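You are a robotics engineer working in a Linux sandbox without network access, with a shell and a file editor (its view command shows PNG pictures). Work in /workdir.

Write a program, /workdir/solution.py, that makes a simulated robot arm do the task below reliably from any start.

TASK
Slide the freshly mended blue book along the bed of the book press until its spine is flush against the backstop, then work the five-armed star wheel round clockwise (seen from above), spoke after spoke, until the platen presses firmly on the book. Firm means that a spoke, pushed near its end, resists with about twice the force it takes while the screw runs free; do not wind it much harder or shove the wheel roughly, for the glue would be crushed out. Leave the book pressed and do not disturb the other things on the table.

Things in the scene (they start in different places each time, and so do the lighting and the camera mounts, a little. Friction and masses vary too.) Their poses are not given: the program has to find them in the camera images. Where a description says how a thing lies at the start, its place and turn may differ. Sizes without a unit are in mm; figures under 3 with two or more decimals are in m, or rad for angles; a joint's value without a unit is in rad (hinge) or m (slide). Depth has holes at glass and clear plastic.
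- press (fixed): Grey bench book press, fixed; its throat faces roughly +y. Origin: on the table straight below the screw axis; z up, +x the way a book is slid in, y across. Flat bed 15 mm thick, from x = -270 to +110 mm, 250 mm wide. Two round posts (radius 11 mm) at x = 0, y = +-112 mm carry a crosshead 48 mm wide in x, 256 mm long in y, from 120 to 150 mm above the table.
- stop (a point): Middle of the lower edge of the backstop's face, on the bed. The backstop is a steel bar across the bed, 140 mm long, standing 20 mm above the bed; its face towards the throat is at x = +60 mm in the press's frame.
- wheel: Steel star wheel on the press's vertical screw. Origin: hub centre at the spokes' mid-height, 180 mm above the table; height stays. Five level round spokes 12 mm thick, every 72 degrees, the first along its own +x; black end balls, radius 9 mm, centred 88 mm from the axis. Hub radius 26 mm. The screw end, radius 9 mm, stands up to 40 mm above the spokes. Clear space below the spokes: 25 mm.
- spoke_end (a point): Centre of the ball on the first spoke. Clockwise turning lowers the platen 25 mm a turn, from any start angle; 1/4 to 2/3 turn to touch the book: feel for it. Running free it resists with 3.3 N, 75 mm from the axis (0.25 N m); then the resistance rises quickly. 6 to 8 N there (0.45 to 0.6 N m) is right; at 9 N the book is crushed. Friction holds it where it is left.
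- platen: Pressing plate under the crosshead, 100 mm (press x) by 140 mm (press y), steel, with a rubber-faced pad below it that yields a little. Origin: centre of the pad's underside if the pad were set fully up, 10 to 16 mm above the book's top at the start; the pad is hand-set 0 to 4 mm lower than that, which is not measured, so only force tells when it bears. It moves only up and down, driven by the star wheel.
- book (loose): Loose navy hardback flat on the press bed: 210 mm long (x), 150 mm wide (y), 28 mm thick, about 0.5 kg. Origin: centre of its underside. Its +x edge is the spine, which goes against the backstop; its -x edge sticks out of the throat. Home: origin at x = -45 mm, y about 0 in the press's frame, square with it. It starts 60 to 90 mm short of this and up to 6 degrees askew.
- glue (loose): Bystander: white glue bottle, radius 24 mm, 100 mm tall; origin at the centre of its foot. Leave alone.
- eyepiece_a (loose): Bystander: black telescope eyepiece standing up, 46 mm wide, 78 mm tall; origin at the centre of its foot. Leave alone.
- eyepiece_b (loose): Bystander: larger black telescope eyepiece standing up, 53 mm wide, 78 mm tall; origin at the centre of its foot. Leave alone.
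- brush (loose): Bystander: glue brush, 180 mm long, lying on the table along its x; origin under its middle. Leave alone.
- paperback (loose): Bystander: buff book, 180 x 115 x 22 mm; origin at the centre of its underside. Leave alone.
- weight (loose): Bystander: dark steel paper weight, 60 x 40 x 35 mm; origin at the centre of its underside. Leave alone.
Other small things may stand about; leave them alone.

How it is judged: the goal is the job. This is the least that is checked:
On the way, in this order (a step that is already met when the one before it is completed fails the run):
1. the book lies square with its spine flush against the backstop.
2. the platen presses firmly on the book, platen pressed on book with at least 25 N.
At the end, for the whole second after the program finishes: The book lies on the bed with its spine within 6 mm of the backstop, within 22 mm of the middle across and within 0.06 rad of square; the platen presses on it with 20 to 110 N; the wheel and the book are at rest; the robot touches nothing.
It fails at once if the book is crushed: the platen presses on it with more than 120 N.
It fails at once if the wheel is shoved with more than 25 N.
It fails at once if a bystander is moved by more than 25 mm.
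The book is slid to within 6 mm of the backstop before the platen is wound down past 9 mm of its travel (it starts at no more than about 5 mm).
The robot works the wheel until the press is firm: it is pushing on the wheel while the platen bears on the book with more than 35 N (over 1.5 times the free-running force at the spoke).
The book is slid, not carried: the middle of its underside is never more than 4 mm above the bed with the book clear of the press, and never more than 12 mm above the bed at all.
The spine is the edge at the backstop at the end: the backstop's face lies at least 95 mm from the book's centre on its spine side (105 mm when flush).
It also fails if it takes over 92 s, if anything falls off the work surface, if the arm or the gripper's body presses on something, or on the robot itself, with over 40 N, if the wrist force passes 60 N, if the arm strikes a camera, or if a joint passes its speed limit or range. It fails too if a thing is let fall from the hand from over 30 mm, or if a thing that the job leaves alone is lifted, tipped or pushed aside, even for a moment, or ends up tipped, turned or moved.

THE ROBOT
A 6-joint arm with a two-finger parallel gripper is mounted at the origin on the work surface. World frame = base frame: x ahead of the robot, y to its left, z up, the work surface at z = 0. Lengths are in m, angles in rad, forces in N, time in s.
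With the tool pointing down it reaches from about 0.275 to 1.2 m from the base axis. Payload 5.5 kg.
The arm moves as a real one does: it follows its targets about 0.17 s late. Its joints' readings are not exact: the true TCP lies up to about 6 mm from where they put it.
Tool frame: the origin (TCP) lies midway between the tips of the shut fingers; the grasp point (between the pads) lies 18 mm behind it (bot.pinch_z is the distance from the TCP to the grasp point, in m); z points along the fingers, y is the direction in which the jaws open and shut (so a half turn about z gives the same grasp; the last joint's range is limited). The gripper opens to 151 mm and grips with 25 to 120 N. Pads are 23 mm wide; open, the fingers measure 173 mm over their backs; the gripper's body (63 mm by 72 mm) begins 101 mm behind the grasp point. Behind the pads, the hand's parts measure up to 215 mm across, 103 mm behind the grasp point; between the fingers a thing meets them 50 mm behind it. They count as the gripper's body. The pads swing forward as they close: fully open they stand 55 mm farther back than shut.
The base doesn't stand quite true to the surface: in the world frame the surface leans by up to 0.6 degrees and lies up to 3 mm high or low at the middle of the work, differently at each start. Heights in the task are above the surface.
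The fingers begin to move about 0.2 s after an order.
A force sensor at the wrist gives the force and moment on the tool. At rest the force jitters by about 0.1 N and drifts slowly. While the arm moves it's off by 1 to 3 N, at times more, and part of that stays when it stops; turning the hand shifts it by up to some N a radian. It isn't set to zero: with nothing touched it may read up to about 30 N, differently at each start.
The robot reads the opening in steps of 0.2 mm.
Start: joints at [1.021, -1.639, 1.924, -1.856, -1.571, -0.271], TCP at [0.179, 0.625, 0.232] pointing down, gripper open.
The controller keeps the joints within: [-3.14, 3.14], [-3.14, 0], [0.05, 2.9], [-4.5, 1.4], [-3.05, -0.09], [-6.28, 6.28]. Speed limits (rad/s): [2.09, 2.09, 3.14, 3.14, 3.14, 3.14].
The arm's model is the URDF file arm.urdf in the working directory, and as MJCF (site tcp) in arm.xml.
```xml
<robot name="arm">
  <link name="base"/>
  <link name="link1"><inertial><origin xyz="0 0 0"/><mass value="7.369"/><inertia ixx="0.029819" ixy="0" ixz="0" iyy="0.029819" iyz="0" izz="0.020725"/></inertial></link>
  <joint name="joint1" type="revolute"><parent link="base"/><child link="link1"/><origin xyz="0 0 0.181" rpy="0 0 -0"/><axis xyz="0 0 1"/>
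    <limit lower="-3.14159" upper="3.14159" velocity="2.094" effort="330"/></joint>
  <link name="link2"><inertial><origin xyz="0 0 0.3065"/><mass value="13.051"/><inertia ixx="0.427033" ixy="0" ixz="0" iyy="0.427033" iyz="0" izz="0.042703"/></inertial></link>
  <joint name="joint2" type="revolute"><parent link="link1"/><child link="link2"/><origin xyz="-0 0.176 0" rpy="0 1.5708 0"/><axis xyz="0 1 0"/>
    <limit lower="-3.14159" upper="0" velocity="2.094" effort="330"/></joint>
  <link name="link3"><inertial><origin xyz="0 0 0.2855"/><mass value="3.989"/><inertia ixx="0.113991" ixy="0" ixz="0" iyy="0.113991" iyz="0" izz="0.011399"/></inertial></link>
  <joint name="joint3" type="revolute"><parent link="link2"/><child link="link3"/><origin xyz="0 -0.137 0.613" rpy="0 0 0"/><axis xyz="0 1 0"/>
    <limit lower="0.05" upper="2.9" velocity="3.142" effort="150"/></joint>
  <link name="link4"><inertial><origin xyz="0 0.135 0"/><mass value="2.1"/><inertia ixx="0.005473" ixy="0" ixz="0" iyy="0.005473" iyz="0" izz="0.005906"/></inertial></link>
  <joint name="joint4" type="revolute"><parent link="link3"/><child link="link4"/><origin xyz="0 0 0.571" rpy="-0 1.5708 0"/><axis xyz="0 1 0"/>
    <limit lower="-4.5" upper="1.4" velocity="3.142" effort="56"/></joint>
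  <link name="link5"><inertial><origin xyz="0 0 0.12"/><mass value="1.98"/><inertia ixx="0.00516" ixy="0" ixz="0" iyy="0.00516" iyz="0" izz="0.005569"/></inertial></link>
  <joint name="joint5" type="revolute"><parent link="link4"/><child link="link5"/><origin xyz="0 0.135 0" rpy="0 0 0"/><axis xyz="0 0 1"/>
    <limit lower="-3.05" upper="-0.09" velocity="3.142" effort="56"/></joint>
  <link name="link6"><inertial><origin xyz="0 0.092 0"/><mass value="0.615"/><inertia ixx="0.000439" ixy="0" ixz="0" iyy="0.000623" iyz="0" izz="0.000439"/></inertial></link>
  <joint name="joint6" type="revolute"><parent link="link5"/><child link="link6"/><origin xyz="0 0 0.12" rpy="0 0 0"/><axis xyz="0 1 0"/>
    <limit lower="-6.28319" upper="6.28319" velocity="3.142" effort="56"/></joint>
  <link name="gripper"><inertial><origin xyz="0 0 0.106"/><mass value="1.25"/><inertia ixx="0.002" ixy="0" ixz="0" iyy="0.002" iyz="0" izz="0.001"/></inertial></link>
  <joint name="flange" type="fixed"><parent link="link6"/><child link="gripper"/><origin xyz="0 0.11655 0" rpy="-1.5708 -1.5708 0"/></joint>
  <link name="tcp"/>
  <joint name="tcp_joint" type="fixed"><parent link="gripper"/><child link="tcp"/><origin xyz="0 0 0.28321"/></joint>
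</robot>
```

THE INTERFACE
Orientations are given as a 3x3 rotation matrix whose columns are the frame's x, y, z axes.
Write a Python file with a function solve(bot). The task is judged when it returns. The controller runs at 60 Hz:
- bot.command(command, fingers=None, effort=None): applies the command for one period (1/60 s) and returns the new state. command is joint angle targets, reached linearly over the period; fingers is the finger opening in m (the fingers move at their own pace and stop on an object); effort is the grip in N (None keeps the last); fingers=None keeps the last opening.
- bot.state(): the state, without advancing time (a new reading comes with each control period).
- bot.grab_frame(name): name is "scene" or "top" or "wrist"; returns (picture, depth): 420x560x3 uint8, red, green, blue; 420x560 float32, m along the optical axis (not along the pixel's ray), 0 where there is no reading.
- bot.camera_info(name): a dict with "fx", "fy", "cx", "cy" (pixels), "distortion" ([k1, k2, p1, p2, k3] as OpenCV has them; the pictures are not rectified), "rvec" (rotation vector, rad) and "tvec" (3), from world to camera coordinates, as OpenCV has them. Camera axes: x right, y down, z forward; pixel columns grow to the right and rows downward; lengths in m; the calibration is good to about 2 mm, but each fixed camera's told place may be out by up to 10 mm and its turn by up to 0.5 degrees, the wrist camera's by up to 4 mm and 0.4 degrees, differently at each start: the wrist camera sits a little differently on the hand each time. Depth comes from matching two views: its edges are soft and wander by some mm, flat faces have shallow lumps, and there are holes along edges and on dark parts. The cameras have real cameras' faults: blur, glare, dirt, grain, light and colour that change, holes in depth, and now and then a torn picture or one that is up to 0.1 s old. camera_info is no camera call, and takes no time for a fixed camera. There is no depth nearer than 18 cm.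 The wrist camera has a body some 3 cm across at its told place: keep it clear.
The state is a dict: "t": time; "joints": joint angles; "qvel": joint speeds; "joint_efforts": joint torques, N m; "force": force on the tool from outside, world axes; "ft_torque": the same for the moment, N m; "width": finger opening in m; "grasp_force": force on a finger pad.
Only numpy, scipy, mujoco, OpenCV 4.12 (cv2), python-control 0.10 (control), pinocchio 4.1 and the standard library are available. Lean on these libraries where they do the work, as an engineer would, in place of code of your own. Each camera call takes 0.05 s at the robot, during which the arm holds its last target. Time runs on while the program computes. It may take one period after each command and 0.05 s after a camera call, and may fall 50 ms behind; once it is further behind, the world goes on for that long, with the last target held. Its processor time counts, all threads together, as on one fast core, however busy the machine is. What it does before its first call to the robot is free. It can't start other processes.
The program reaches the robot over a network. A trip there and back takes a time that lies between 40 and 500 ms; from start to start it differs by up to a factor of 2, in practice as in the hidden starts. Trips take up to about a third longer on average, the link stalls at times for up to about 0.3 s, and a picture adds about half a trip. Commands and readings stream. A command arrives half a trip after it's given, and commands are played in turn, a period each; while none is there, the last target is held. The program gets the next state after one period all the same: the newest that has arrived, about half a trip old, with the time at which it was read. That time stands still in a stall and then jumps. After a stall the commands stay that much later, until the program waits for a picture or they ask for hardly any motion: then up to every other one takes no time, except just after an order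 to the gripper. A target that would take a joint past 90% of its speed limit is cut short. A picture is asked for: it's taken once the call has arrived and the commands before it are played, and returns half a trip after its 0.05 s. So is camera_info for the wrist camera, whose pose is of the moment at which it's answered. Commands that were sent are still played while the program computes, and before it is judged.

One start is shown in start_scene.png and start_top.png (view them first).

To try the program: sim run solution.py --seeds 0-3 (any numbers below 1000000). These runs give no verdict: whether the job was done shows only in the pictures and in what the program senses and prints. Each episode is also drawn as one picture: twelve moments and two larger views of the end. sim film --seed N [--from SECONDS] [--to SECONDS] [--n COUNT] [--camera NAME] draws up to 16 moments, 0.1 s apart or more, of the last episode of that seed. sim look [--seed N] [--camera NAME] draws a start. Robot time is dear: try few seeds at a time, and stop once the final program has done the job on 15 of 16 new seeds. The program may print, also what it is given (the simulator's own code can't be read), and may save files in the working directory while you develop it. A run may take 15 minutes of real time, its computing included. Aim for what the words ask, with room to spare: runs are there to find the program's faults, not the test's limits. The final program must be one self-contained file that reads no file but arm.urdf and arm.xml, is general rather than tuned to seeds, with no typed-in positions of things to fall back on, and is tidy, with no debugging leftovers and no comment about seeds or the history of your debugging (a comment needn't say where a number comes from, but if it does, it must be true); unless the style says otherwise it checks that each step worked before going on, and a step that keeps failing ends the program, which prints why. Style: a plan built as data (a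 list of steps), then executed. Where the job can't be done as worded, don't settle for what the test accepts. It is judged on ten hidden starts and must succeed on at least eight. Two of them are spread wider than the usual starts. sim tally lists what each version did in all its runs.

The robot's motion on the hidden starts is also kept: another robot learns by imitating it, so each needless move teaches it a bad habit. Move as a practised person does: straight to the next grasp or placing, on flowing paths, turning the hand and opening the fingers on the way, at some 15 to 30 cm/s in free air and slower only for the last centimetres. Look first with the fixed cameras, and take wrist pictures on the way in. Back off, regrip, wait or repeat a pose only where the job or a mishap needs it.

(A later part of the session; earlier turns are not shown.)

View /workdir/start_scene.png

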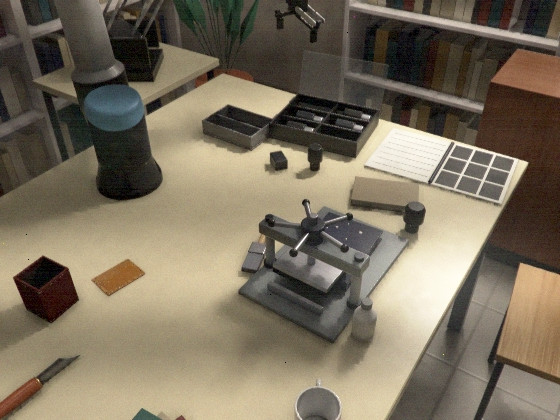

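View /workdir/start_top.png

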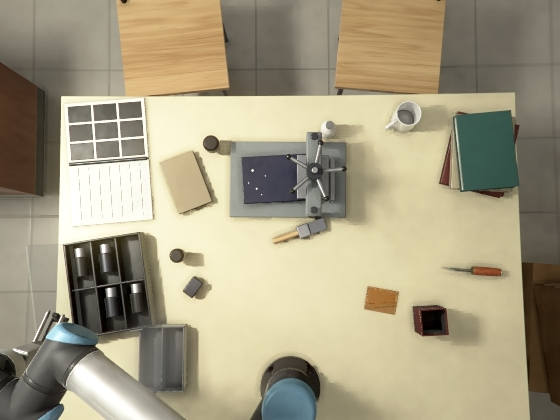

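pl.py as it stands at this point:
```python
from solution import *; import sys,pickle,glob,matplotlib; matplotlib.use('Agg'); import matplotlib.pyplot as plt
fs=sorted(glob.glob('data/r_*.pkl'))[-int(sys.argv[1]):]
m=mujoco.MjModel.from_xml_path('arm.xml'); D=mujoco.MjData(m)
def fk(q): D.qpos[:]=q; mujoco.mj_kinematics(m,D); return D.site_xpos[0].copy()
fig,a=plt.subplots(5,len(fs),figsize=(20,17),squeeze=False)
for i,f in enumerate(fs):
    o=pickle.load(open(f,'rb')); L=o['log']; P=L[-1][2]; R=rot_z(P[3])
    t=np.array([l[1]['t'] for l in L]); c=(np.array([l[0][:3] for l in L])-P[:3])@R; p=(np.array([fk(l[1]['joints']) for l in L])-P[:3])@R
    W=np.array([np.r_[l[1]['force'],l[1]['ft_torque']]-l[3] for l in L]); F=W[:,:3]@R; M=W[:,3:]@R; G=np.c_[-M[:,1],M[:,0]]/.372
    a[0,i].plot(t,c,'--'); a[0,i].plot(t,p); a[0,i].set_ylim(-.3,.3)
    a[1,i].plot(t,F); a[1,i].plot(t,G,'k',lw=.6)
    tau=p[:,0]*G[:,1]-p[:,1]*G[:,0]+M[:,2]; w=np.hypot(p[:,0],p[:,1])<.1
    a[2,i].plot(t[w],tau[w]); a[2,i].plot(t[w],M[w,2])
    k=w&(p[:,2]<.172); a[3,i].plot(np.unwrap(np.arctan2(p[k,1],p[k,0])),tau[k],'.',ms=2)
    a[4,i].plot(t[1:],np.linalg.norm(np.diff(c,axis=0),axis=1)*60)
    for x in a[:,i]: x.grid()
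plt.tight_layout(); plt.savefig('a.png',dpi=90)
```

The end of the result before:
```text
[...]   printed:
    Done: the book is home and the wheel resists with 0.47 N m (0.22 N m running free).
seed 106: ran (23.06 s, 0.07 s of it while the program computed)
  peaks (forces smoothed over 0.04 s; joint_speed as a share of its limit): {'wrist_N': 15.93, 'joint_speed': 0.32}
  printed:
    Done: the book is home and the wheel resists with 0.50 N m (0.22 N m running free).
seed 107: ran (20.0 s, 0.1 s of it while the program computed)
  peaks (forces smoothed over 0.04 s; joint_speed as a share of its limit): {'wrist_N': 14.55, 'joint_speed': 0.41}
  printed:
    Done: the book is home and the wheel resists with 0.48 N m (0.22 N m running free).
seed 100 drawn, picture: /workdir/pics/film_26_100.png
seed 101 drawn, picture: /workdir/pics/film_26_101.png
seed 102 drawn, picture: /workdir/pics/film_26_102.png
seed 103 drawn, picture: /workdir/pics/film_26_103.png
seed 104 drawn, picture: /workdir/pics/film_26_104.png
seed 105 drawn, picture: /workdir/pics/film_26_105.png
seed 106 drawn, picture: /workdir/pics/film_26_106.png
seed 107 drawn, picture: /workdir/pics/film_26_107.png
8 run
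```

```bash
cd /workdir; sim run solution.py --seeds 108-115 | grep -v drawn; python3 - <<'E'
import cv2,glob,numpy as np
for n,r in (('c',range(100,108)),('d',range(108,116))):
    ims=[cv2.resize(cv2.imread(sorted(glob.glob(f'pics/film_*_{s}.png'))[0])[675:],None,fx=.8,fy=.8) for s in r]
    cv2.imwrite(n+'.png',np.vstack([np.hstack(ims[i:i+2]) for i in range(0,8,2)]))
E
cat solution.py tail.py > dev.py; sim run dev.py --seeds 102; python3 st.py 1; python3 pl.py 1
```

View /workdir/c.png

View /workdir/d.png

View /workdir/a.png

```text
seed 108: ran (19.83 s, 0.07 s of it while the program computed)
  peaks (forces smoothed over 0.04 s; joint_speed as a share of its limit): {'wrist_N': 13.53, 'joint_speed': 0.23}
  printed:
    Done: the book is home and the wheel resists with 0.48 N m (0.22 N m running free).
seed 109: ran (24.51 s, 0.07 s of it while the program computed)
  peaks (forces smoothed over 0.04 s; joint_speed as a share of its limit): {'wrist_N': 13.9, 'joint_speed': 0.35}
  printed:
    Done: the book is home and the wheel resists with 0.52 N m (0.24 N m running free).
seed 110: ran (21.63 s, 0.13 s of it while the program computed)
  peaks (forces smoothed over 0.04 s; joint_speed as a share of its limit): {'wrist_N': 15.72, 'joint_speed': 0.45}
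  printed:
    Done: the book is home and the wheel resists with 0.48 N m (0.24 N m running free).
seed 111: ran (21.97 s, 0.1 s of it while the program computed)
  peaks (forces smoothed over 0.04 s; joint_speed as a share of its limit): {'wrist_N': 17.72, 'joint_speed': 0.41}
  printed:
    Done: the book is home and the wheel resists with 0.51 N m (0.24 N m running free).
seed 112: ran (21.07 s, 0.07 s of it while the program computed)
  peaks (forces smoothed over 0.04 s; joint_speed as a share of its limit): {'wrist_N': 15.67, 'joint_speed': 0.34}
  printed:
    Done: the book is home and the wheel resists with 0.48 N m (0.22 N m running free).
seed 113: ran (21.37 s, 0.1 s of it while the program computed)
  peaks (forces smoothed over 0.04 s; joint_speed as a share of its limit): {'wrist_N': 14.3, 'joint_speed': 0.45}
  printed:
    Done: the book is home and the wheel resists with 0.47 N m (0.23 N m running free).
seed 114: ran (20.44 s, 0.1 s of it while the program computed)
  peaks (forces smoothed over 0.04 s; joint_speed as a share of its limit): {'wrist_N': 21.07, 'joint_speed': 0.37}
  printed:
    Done: the book is home and the wheel resists with 0.51 N m (0.26 N m running free).
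seed 115: ran (21.22 s, 0.08 s of it while the program computed)
  peaks (forces smoothed over 0.04 s; joint_speed as a share of its limit): {'wrist_N': 18.56, 'joint_speed': 0.41}
  printed:
    Done: the book is home and the wheel resists with 0.49 N m (0.24 N m running free).
8 run
seed 102: ran (21.51 s, 0.08 s of it while the program computed)
  peaks (forces smoothed over 0.04 s; joint_speed as a share of its limit): {'wrist_N': 19.74, 'joint_speed': 0.32}
  printed:
    Done: the book is home and the wheel resists with 0.48 N m (0.21 N m running free).
    data/r_1799216366484.pkl
    book [-0.0434 -0.0014  0.     -0.0122] spoke 2.933 press [ 0.498 -0.208 -0.004 -1.397]
seed 102 drawn, picture: /workdir/pics/film_35_102.png
1 run
366484 3 top->w1 [  7.3  -8.6 -11.   -3.3] w1->w2 [-0.7 -0.4  0.2  1.4] seat 0.0 Fseat 17 Fz -2..11| gap 0.20 turn 0.45 tau 0.482 tauF 0.465 end0 0.001 Fwheel 9.3 hop 0.6 free 2.8
```

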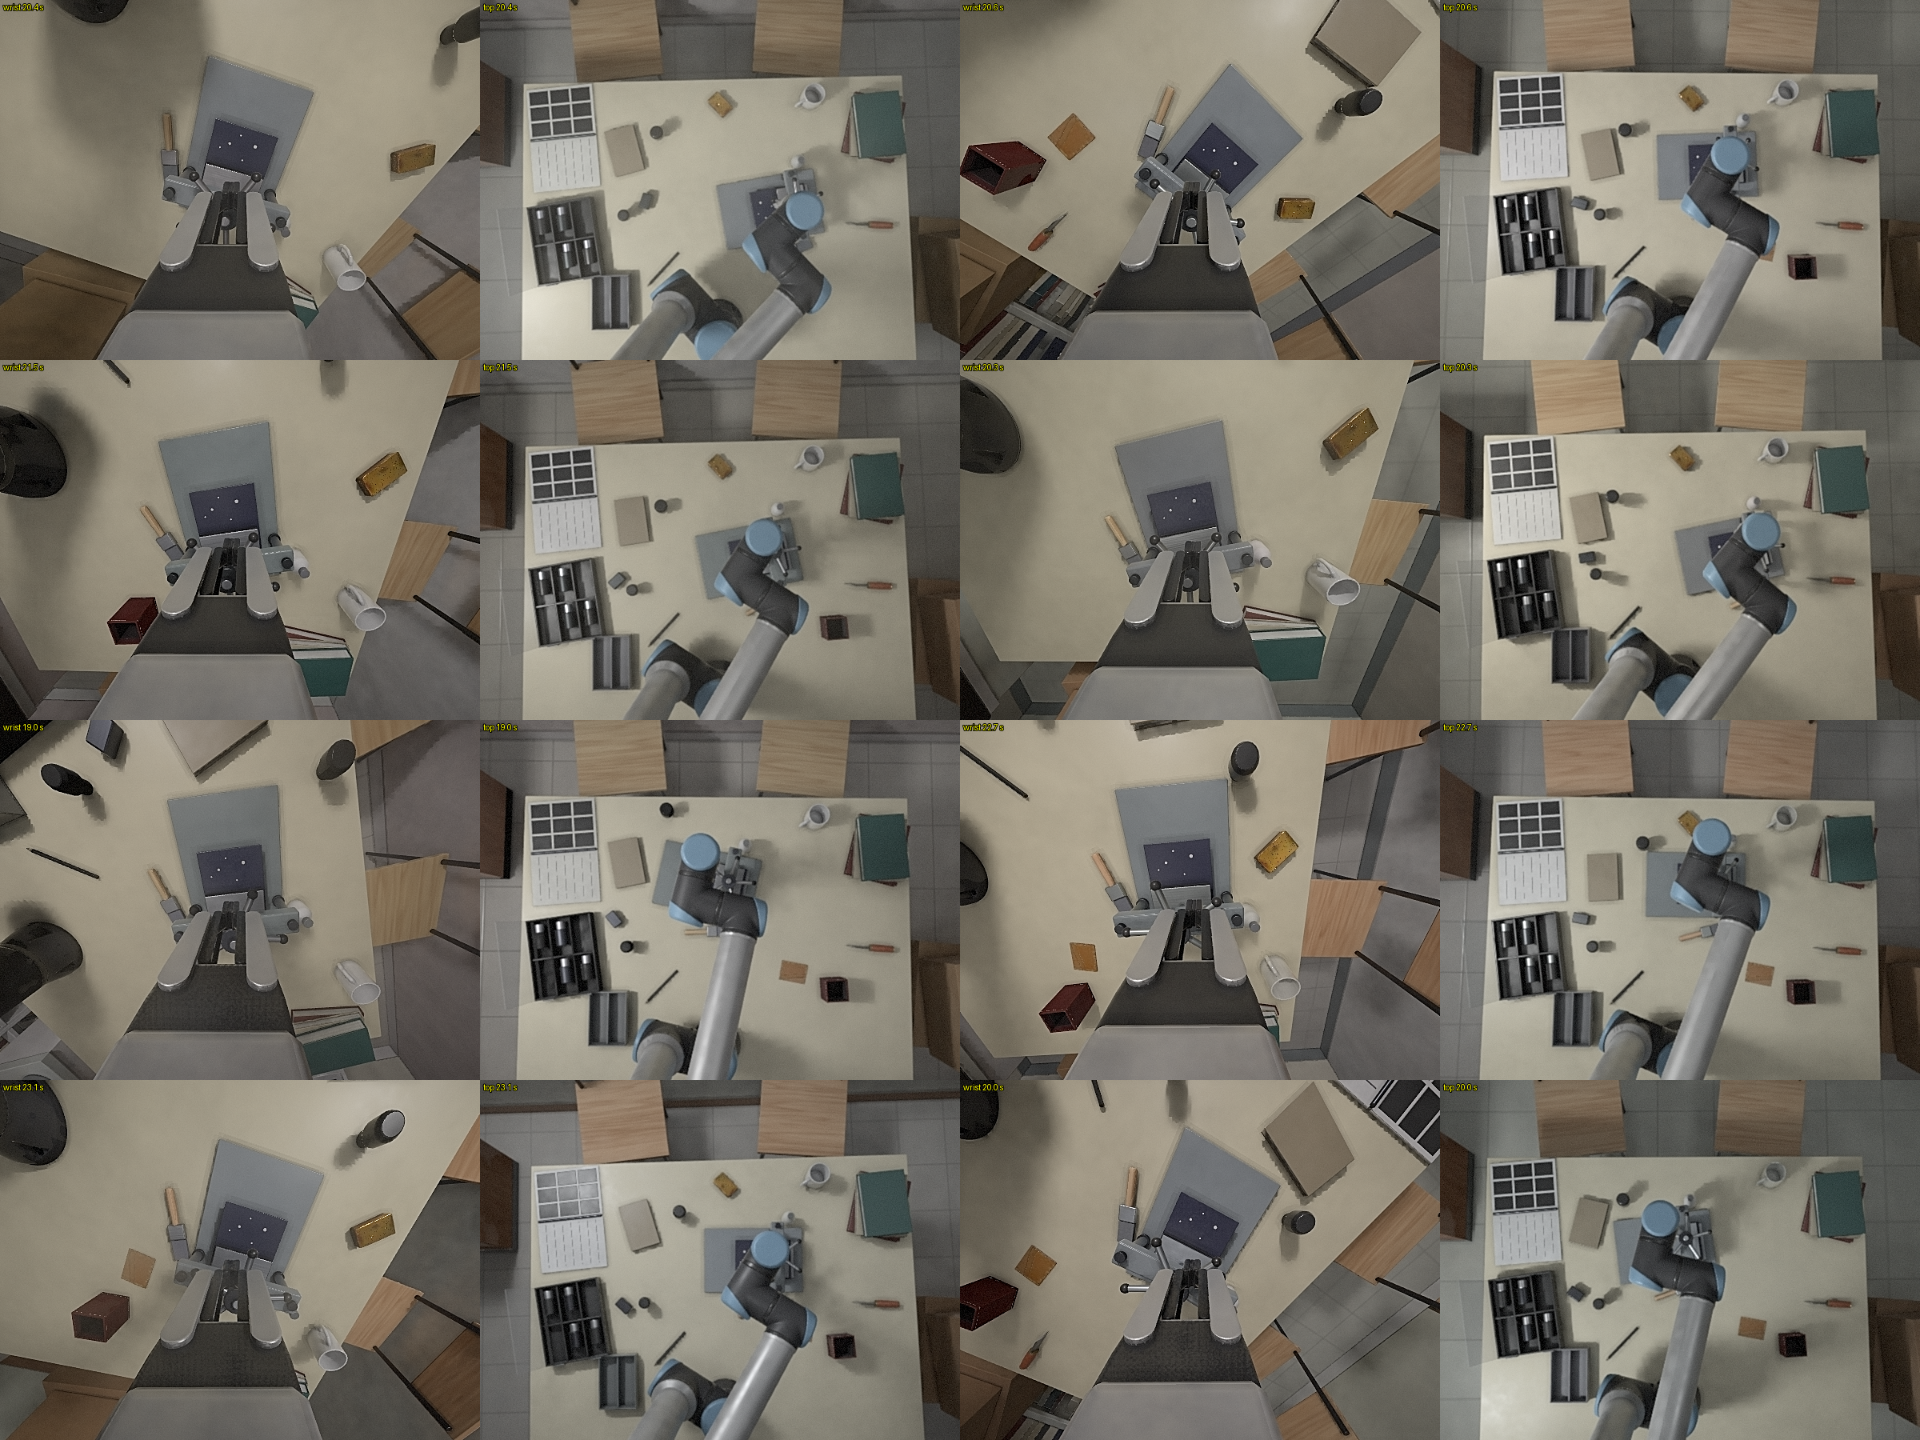

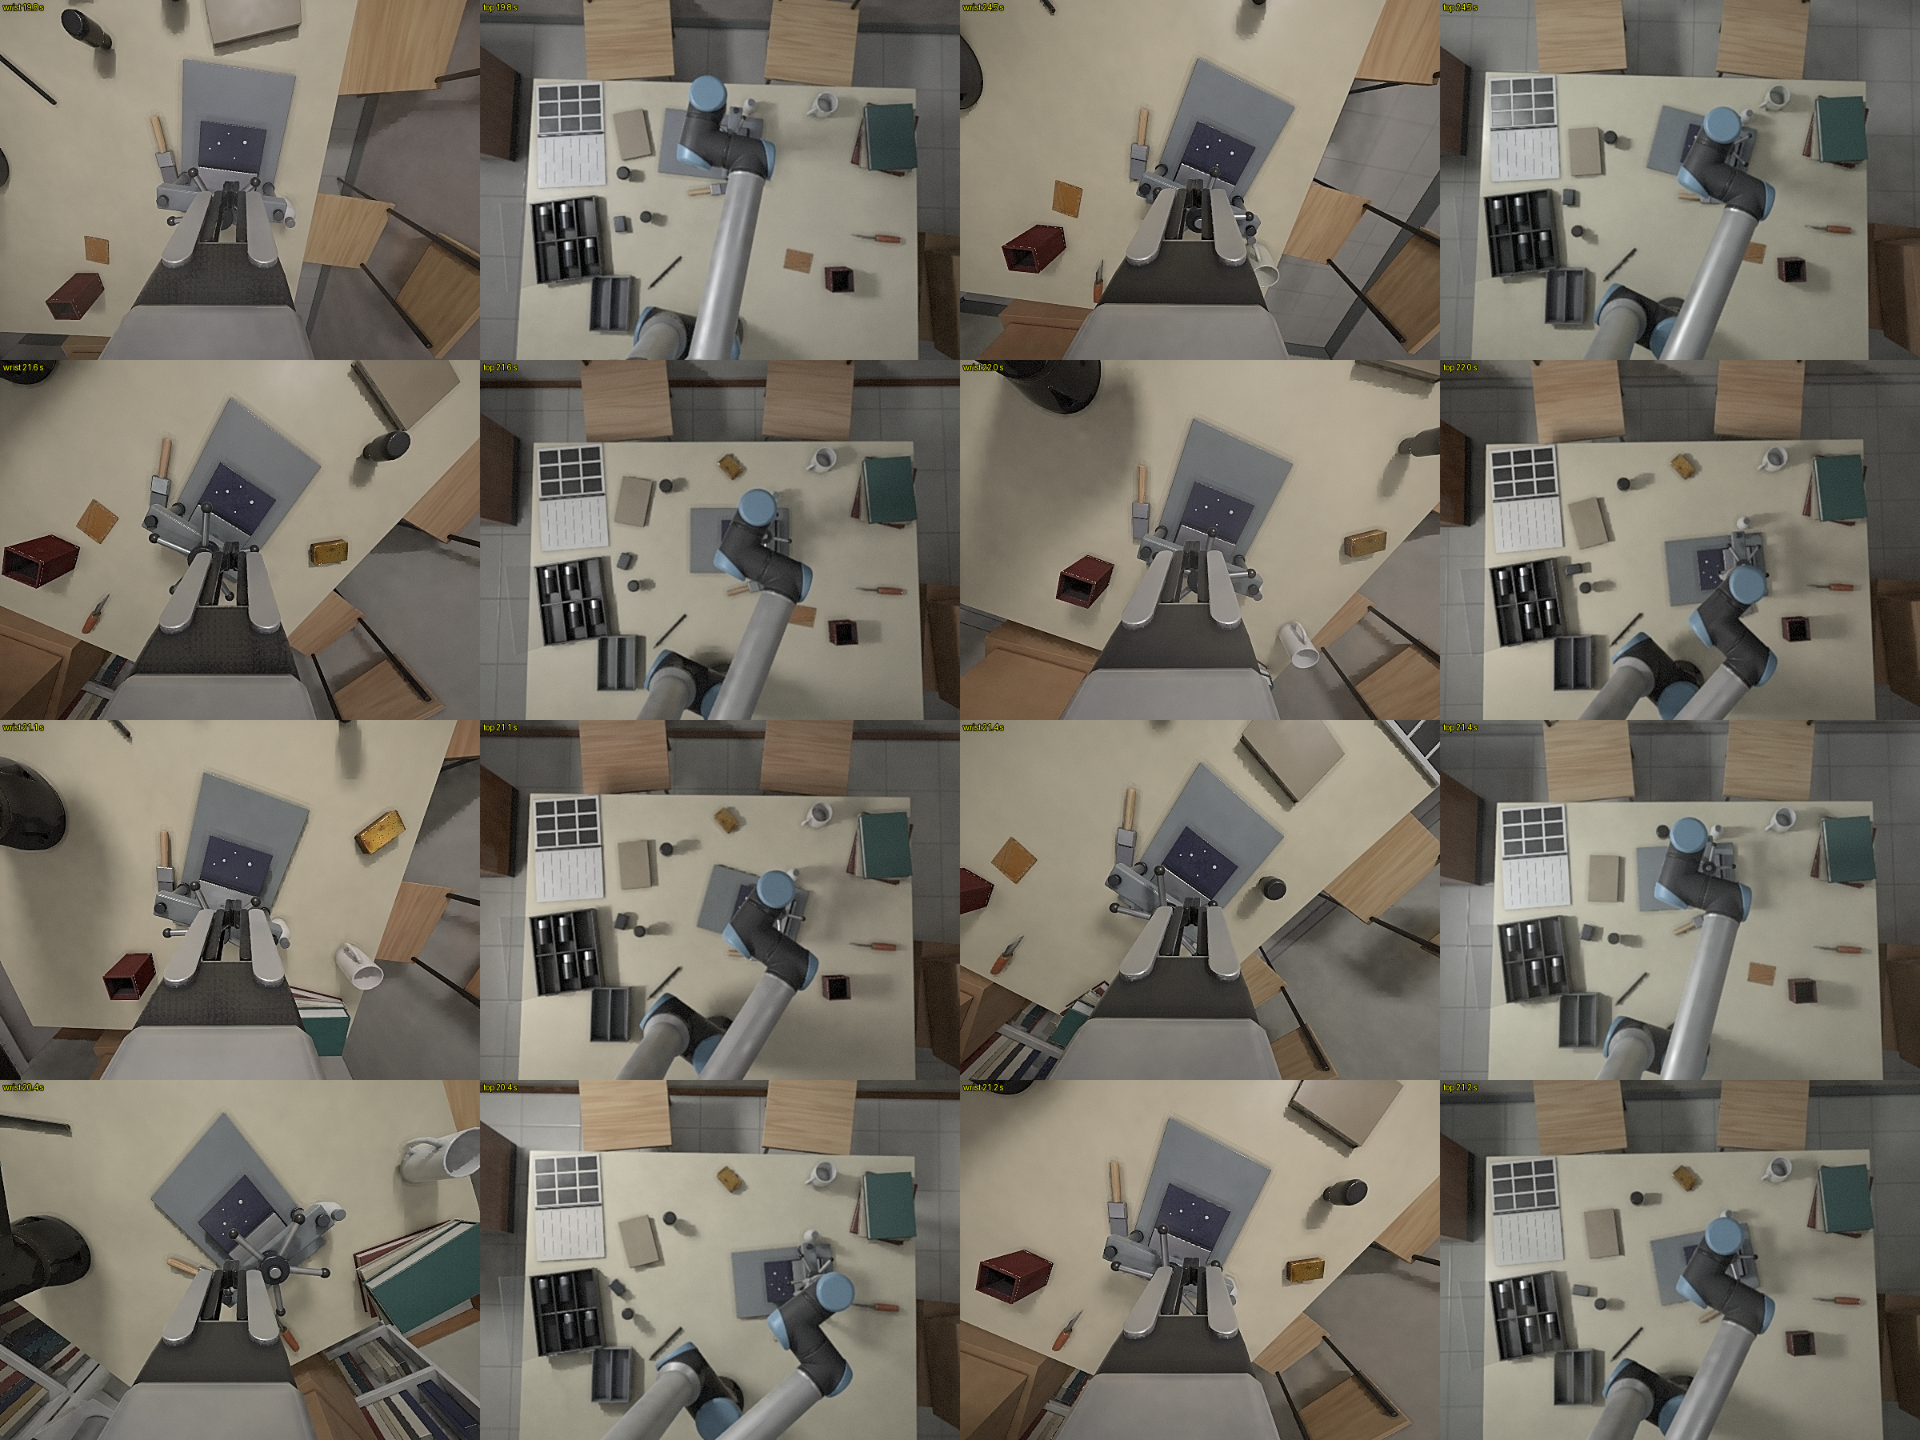

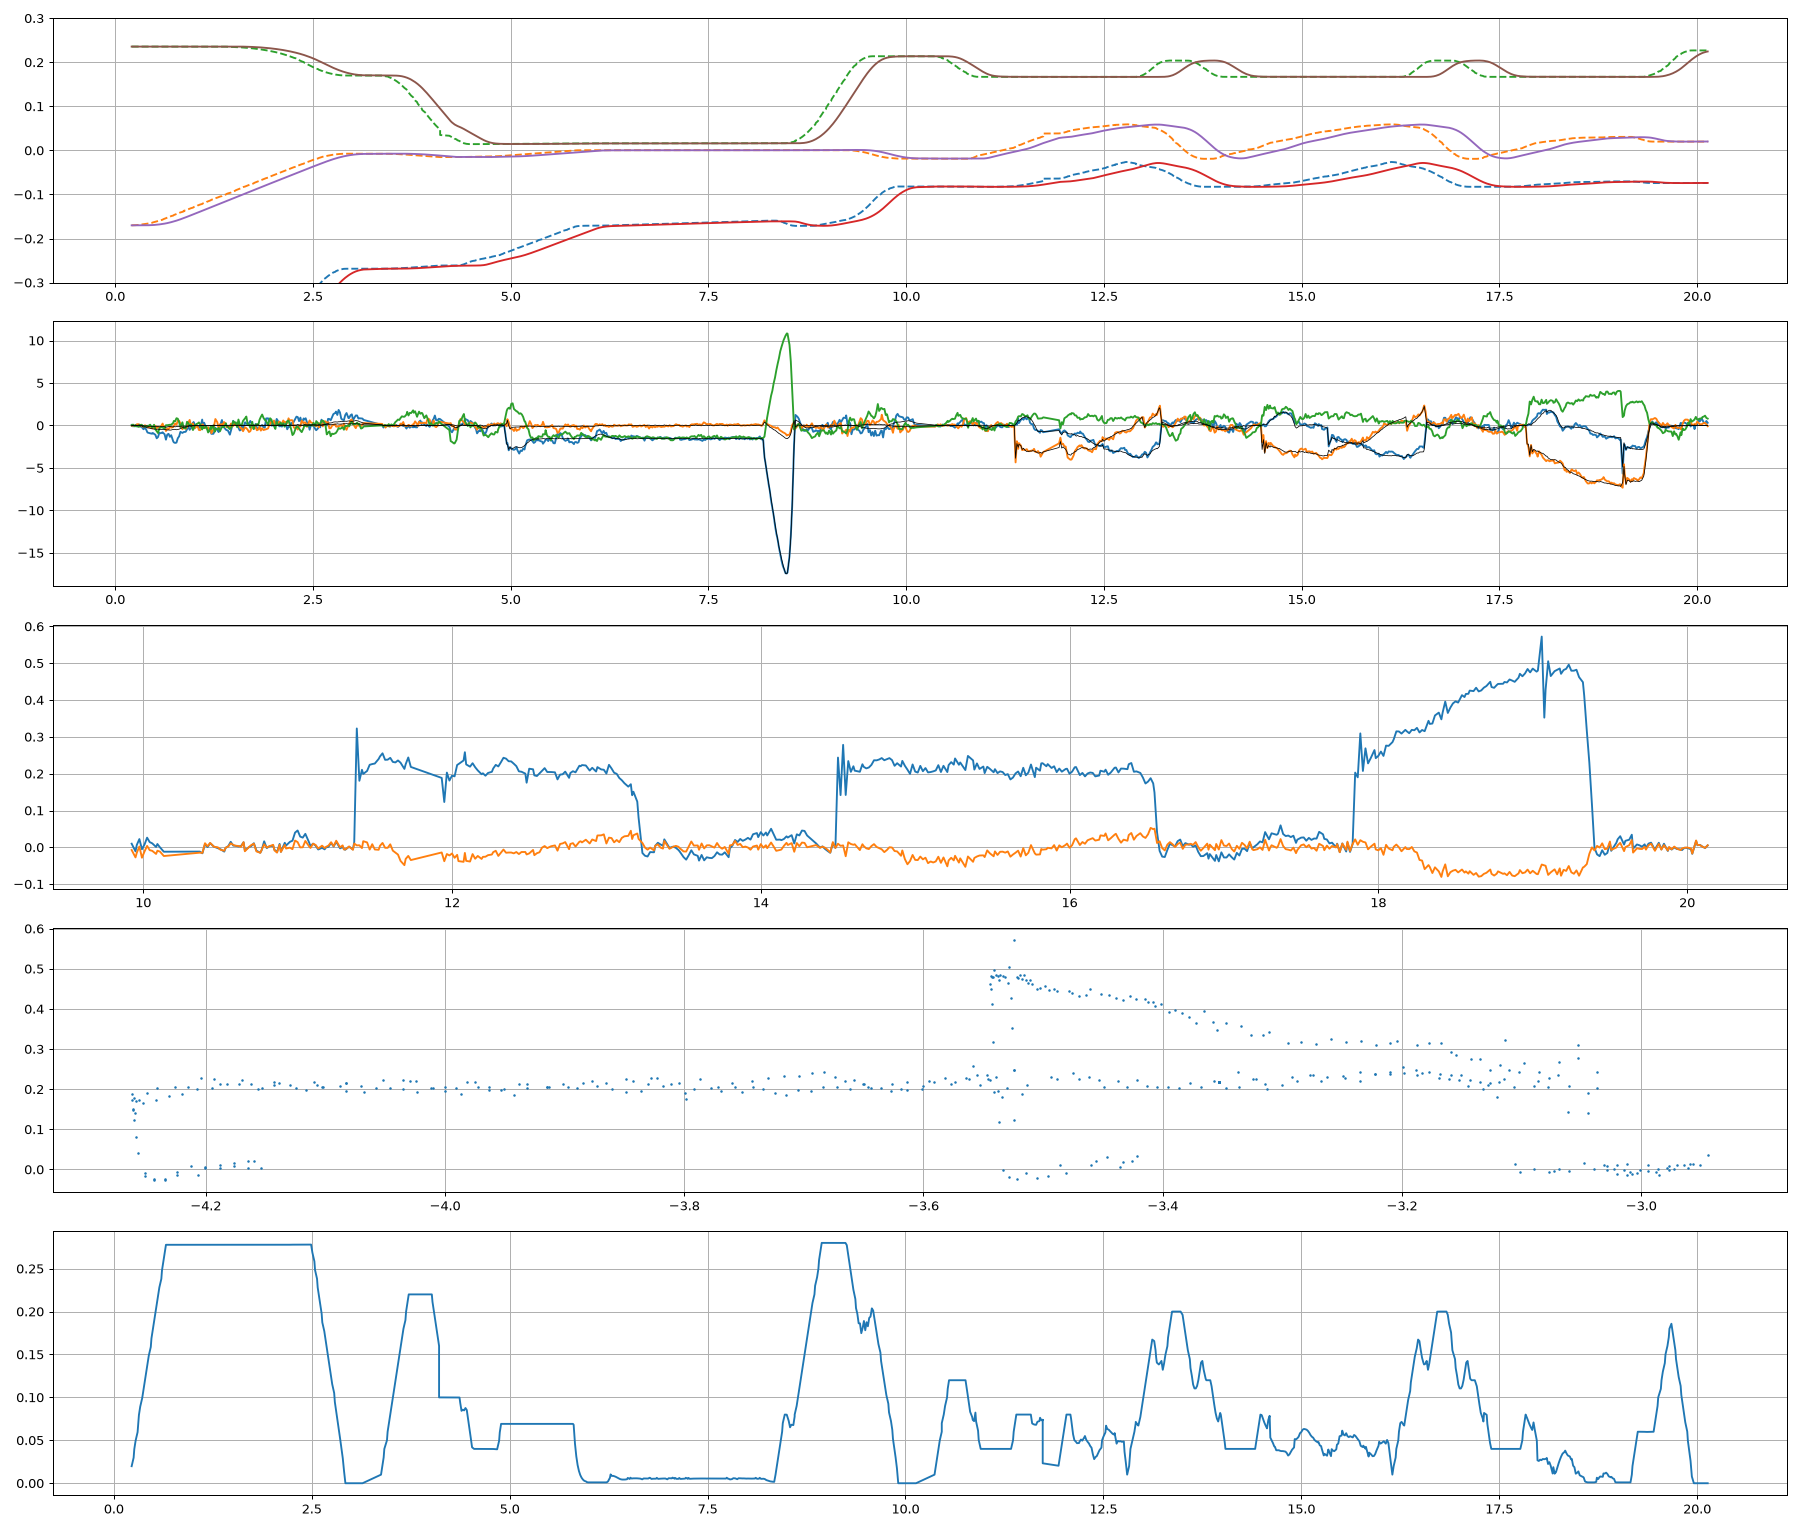

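```bash
cd /workdir; rm -rf data __pycache__ a.png b.png c.png d.png an.py dbg.py dev.py inj.py mot.py per.py pl.py probe.py probe2.py st.py t[1-7].py tail.py v.py; ls; sim tally
```

```text
arm.urdf
arm.xml
pics
solution.py
start_scene.png
start_top.png
version 1, probe.py: 4 runs, on seeds 0-3; peak wrist force 0 N, highest fall 0 mm, largest shift of a thing to be left alone 0 mm
version 2, probe2.py: 2 runs, on seeds 4-5; peak wrist force 3 N, highest fall 0 mm, largest shift of a thing to be left alone 0 mm
version 3, dev.py: 1 runs, on seeds 0; peak wrist force 19 N, highest fall 0 mm, largest shift of a thing to be left alone 0 mm
version 4, dev.py: 2 runs, on seeds 1-2; peak wrist force 22 N, highest fall 0 mm, largest shift of a thing to be left alone 0 mm
version 5, dev.py: 4 runs, on seeds 10-13; peak wrist force 17 N, highest fall 0 mm, largest shift of a thing to be left alone 0 mm
version 6, inj.py: 1 runs, on seeds 14; peak wrist force 19 N, highest fall 0 mm, largest shift of a thing to be left alone 0 mm
version 7, inj.py: 1 runs, on seeds 14; peak wrist force 19 N, highest fall 0 mm, largest shift of a thing to be left alone 0 mm
version 8, dev.py: 3 runs, on seeds 15-17; peak wrist force 20 N, highest fall 0 mm, largest shift of a thing to be left alone 0 mm
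version 9, solution.py as it stands: 16 runs, on seeds 100-115; peak wrist force 21 N, highest fall 0 mm, largest shift of a thing to be left alone 0 mm
version 10, dev.py: 1 runs, on seeds 102; peak wrist force 20 N, highest fall 0 mm, largest shift of a thing to be left alone 0 mm
```

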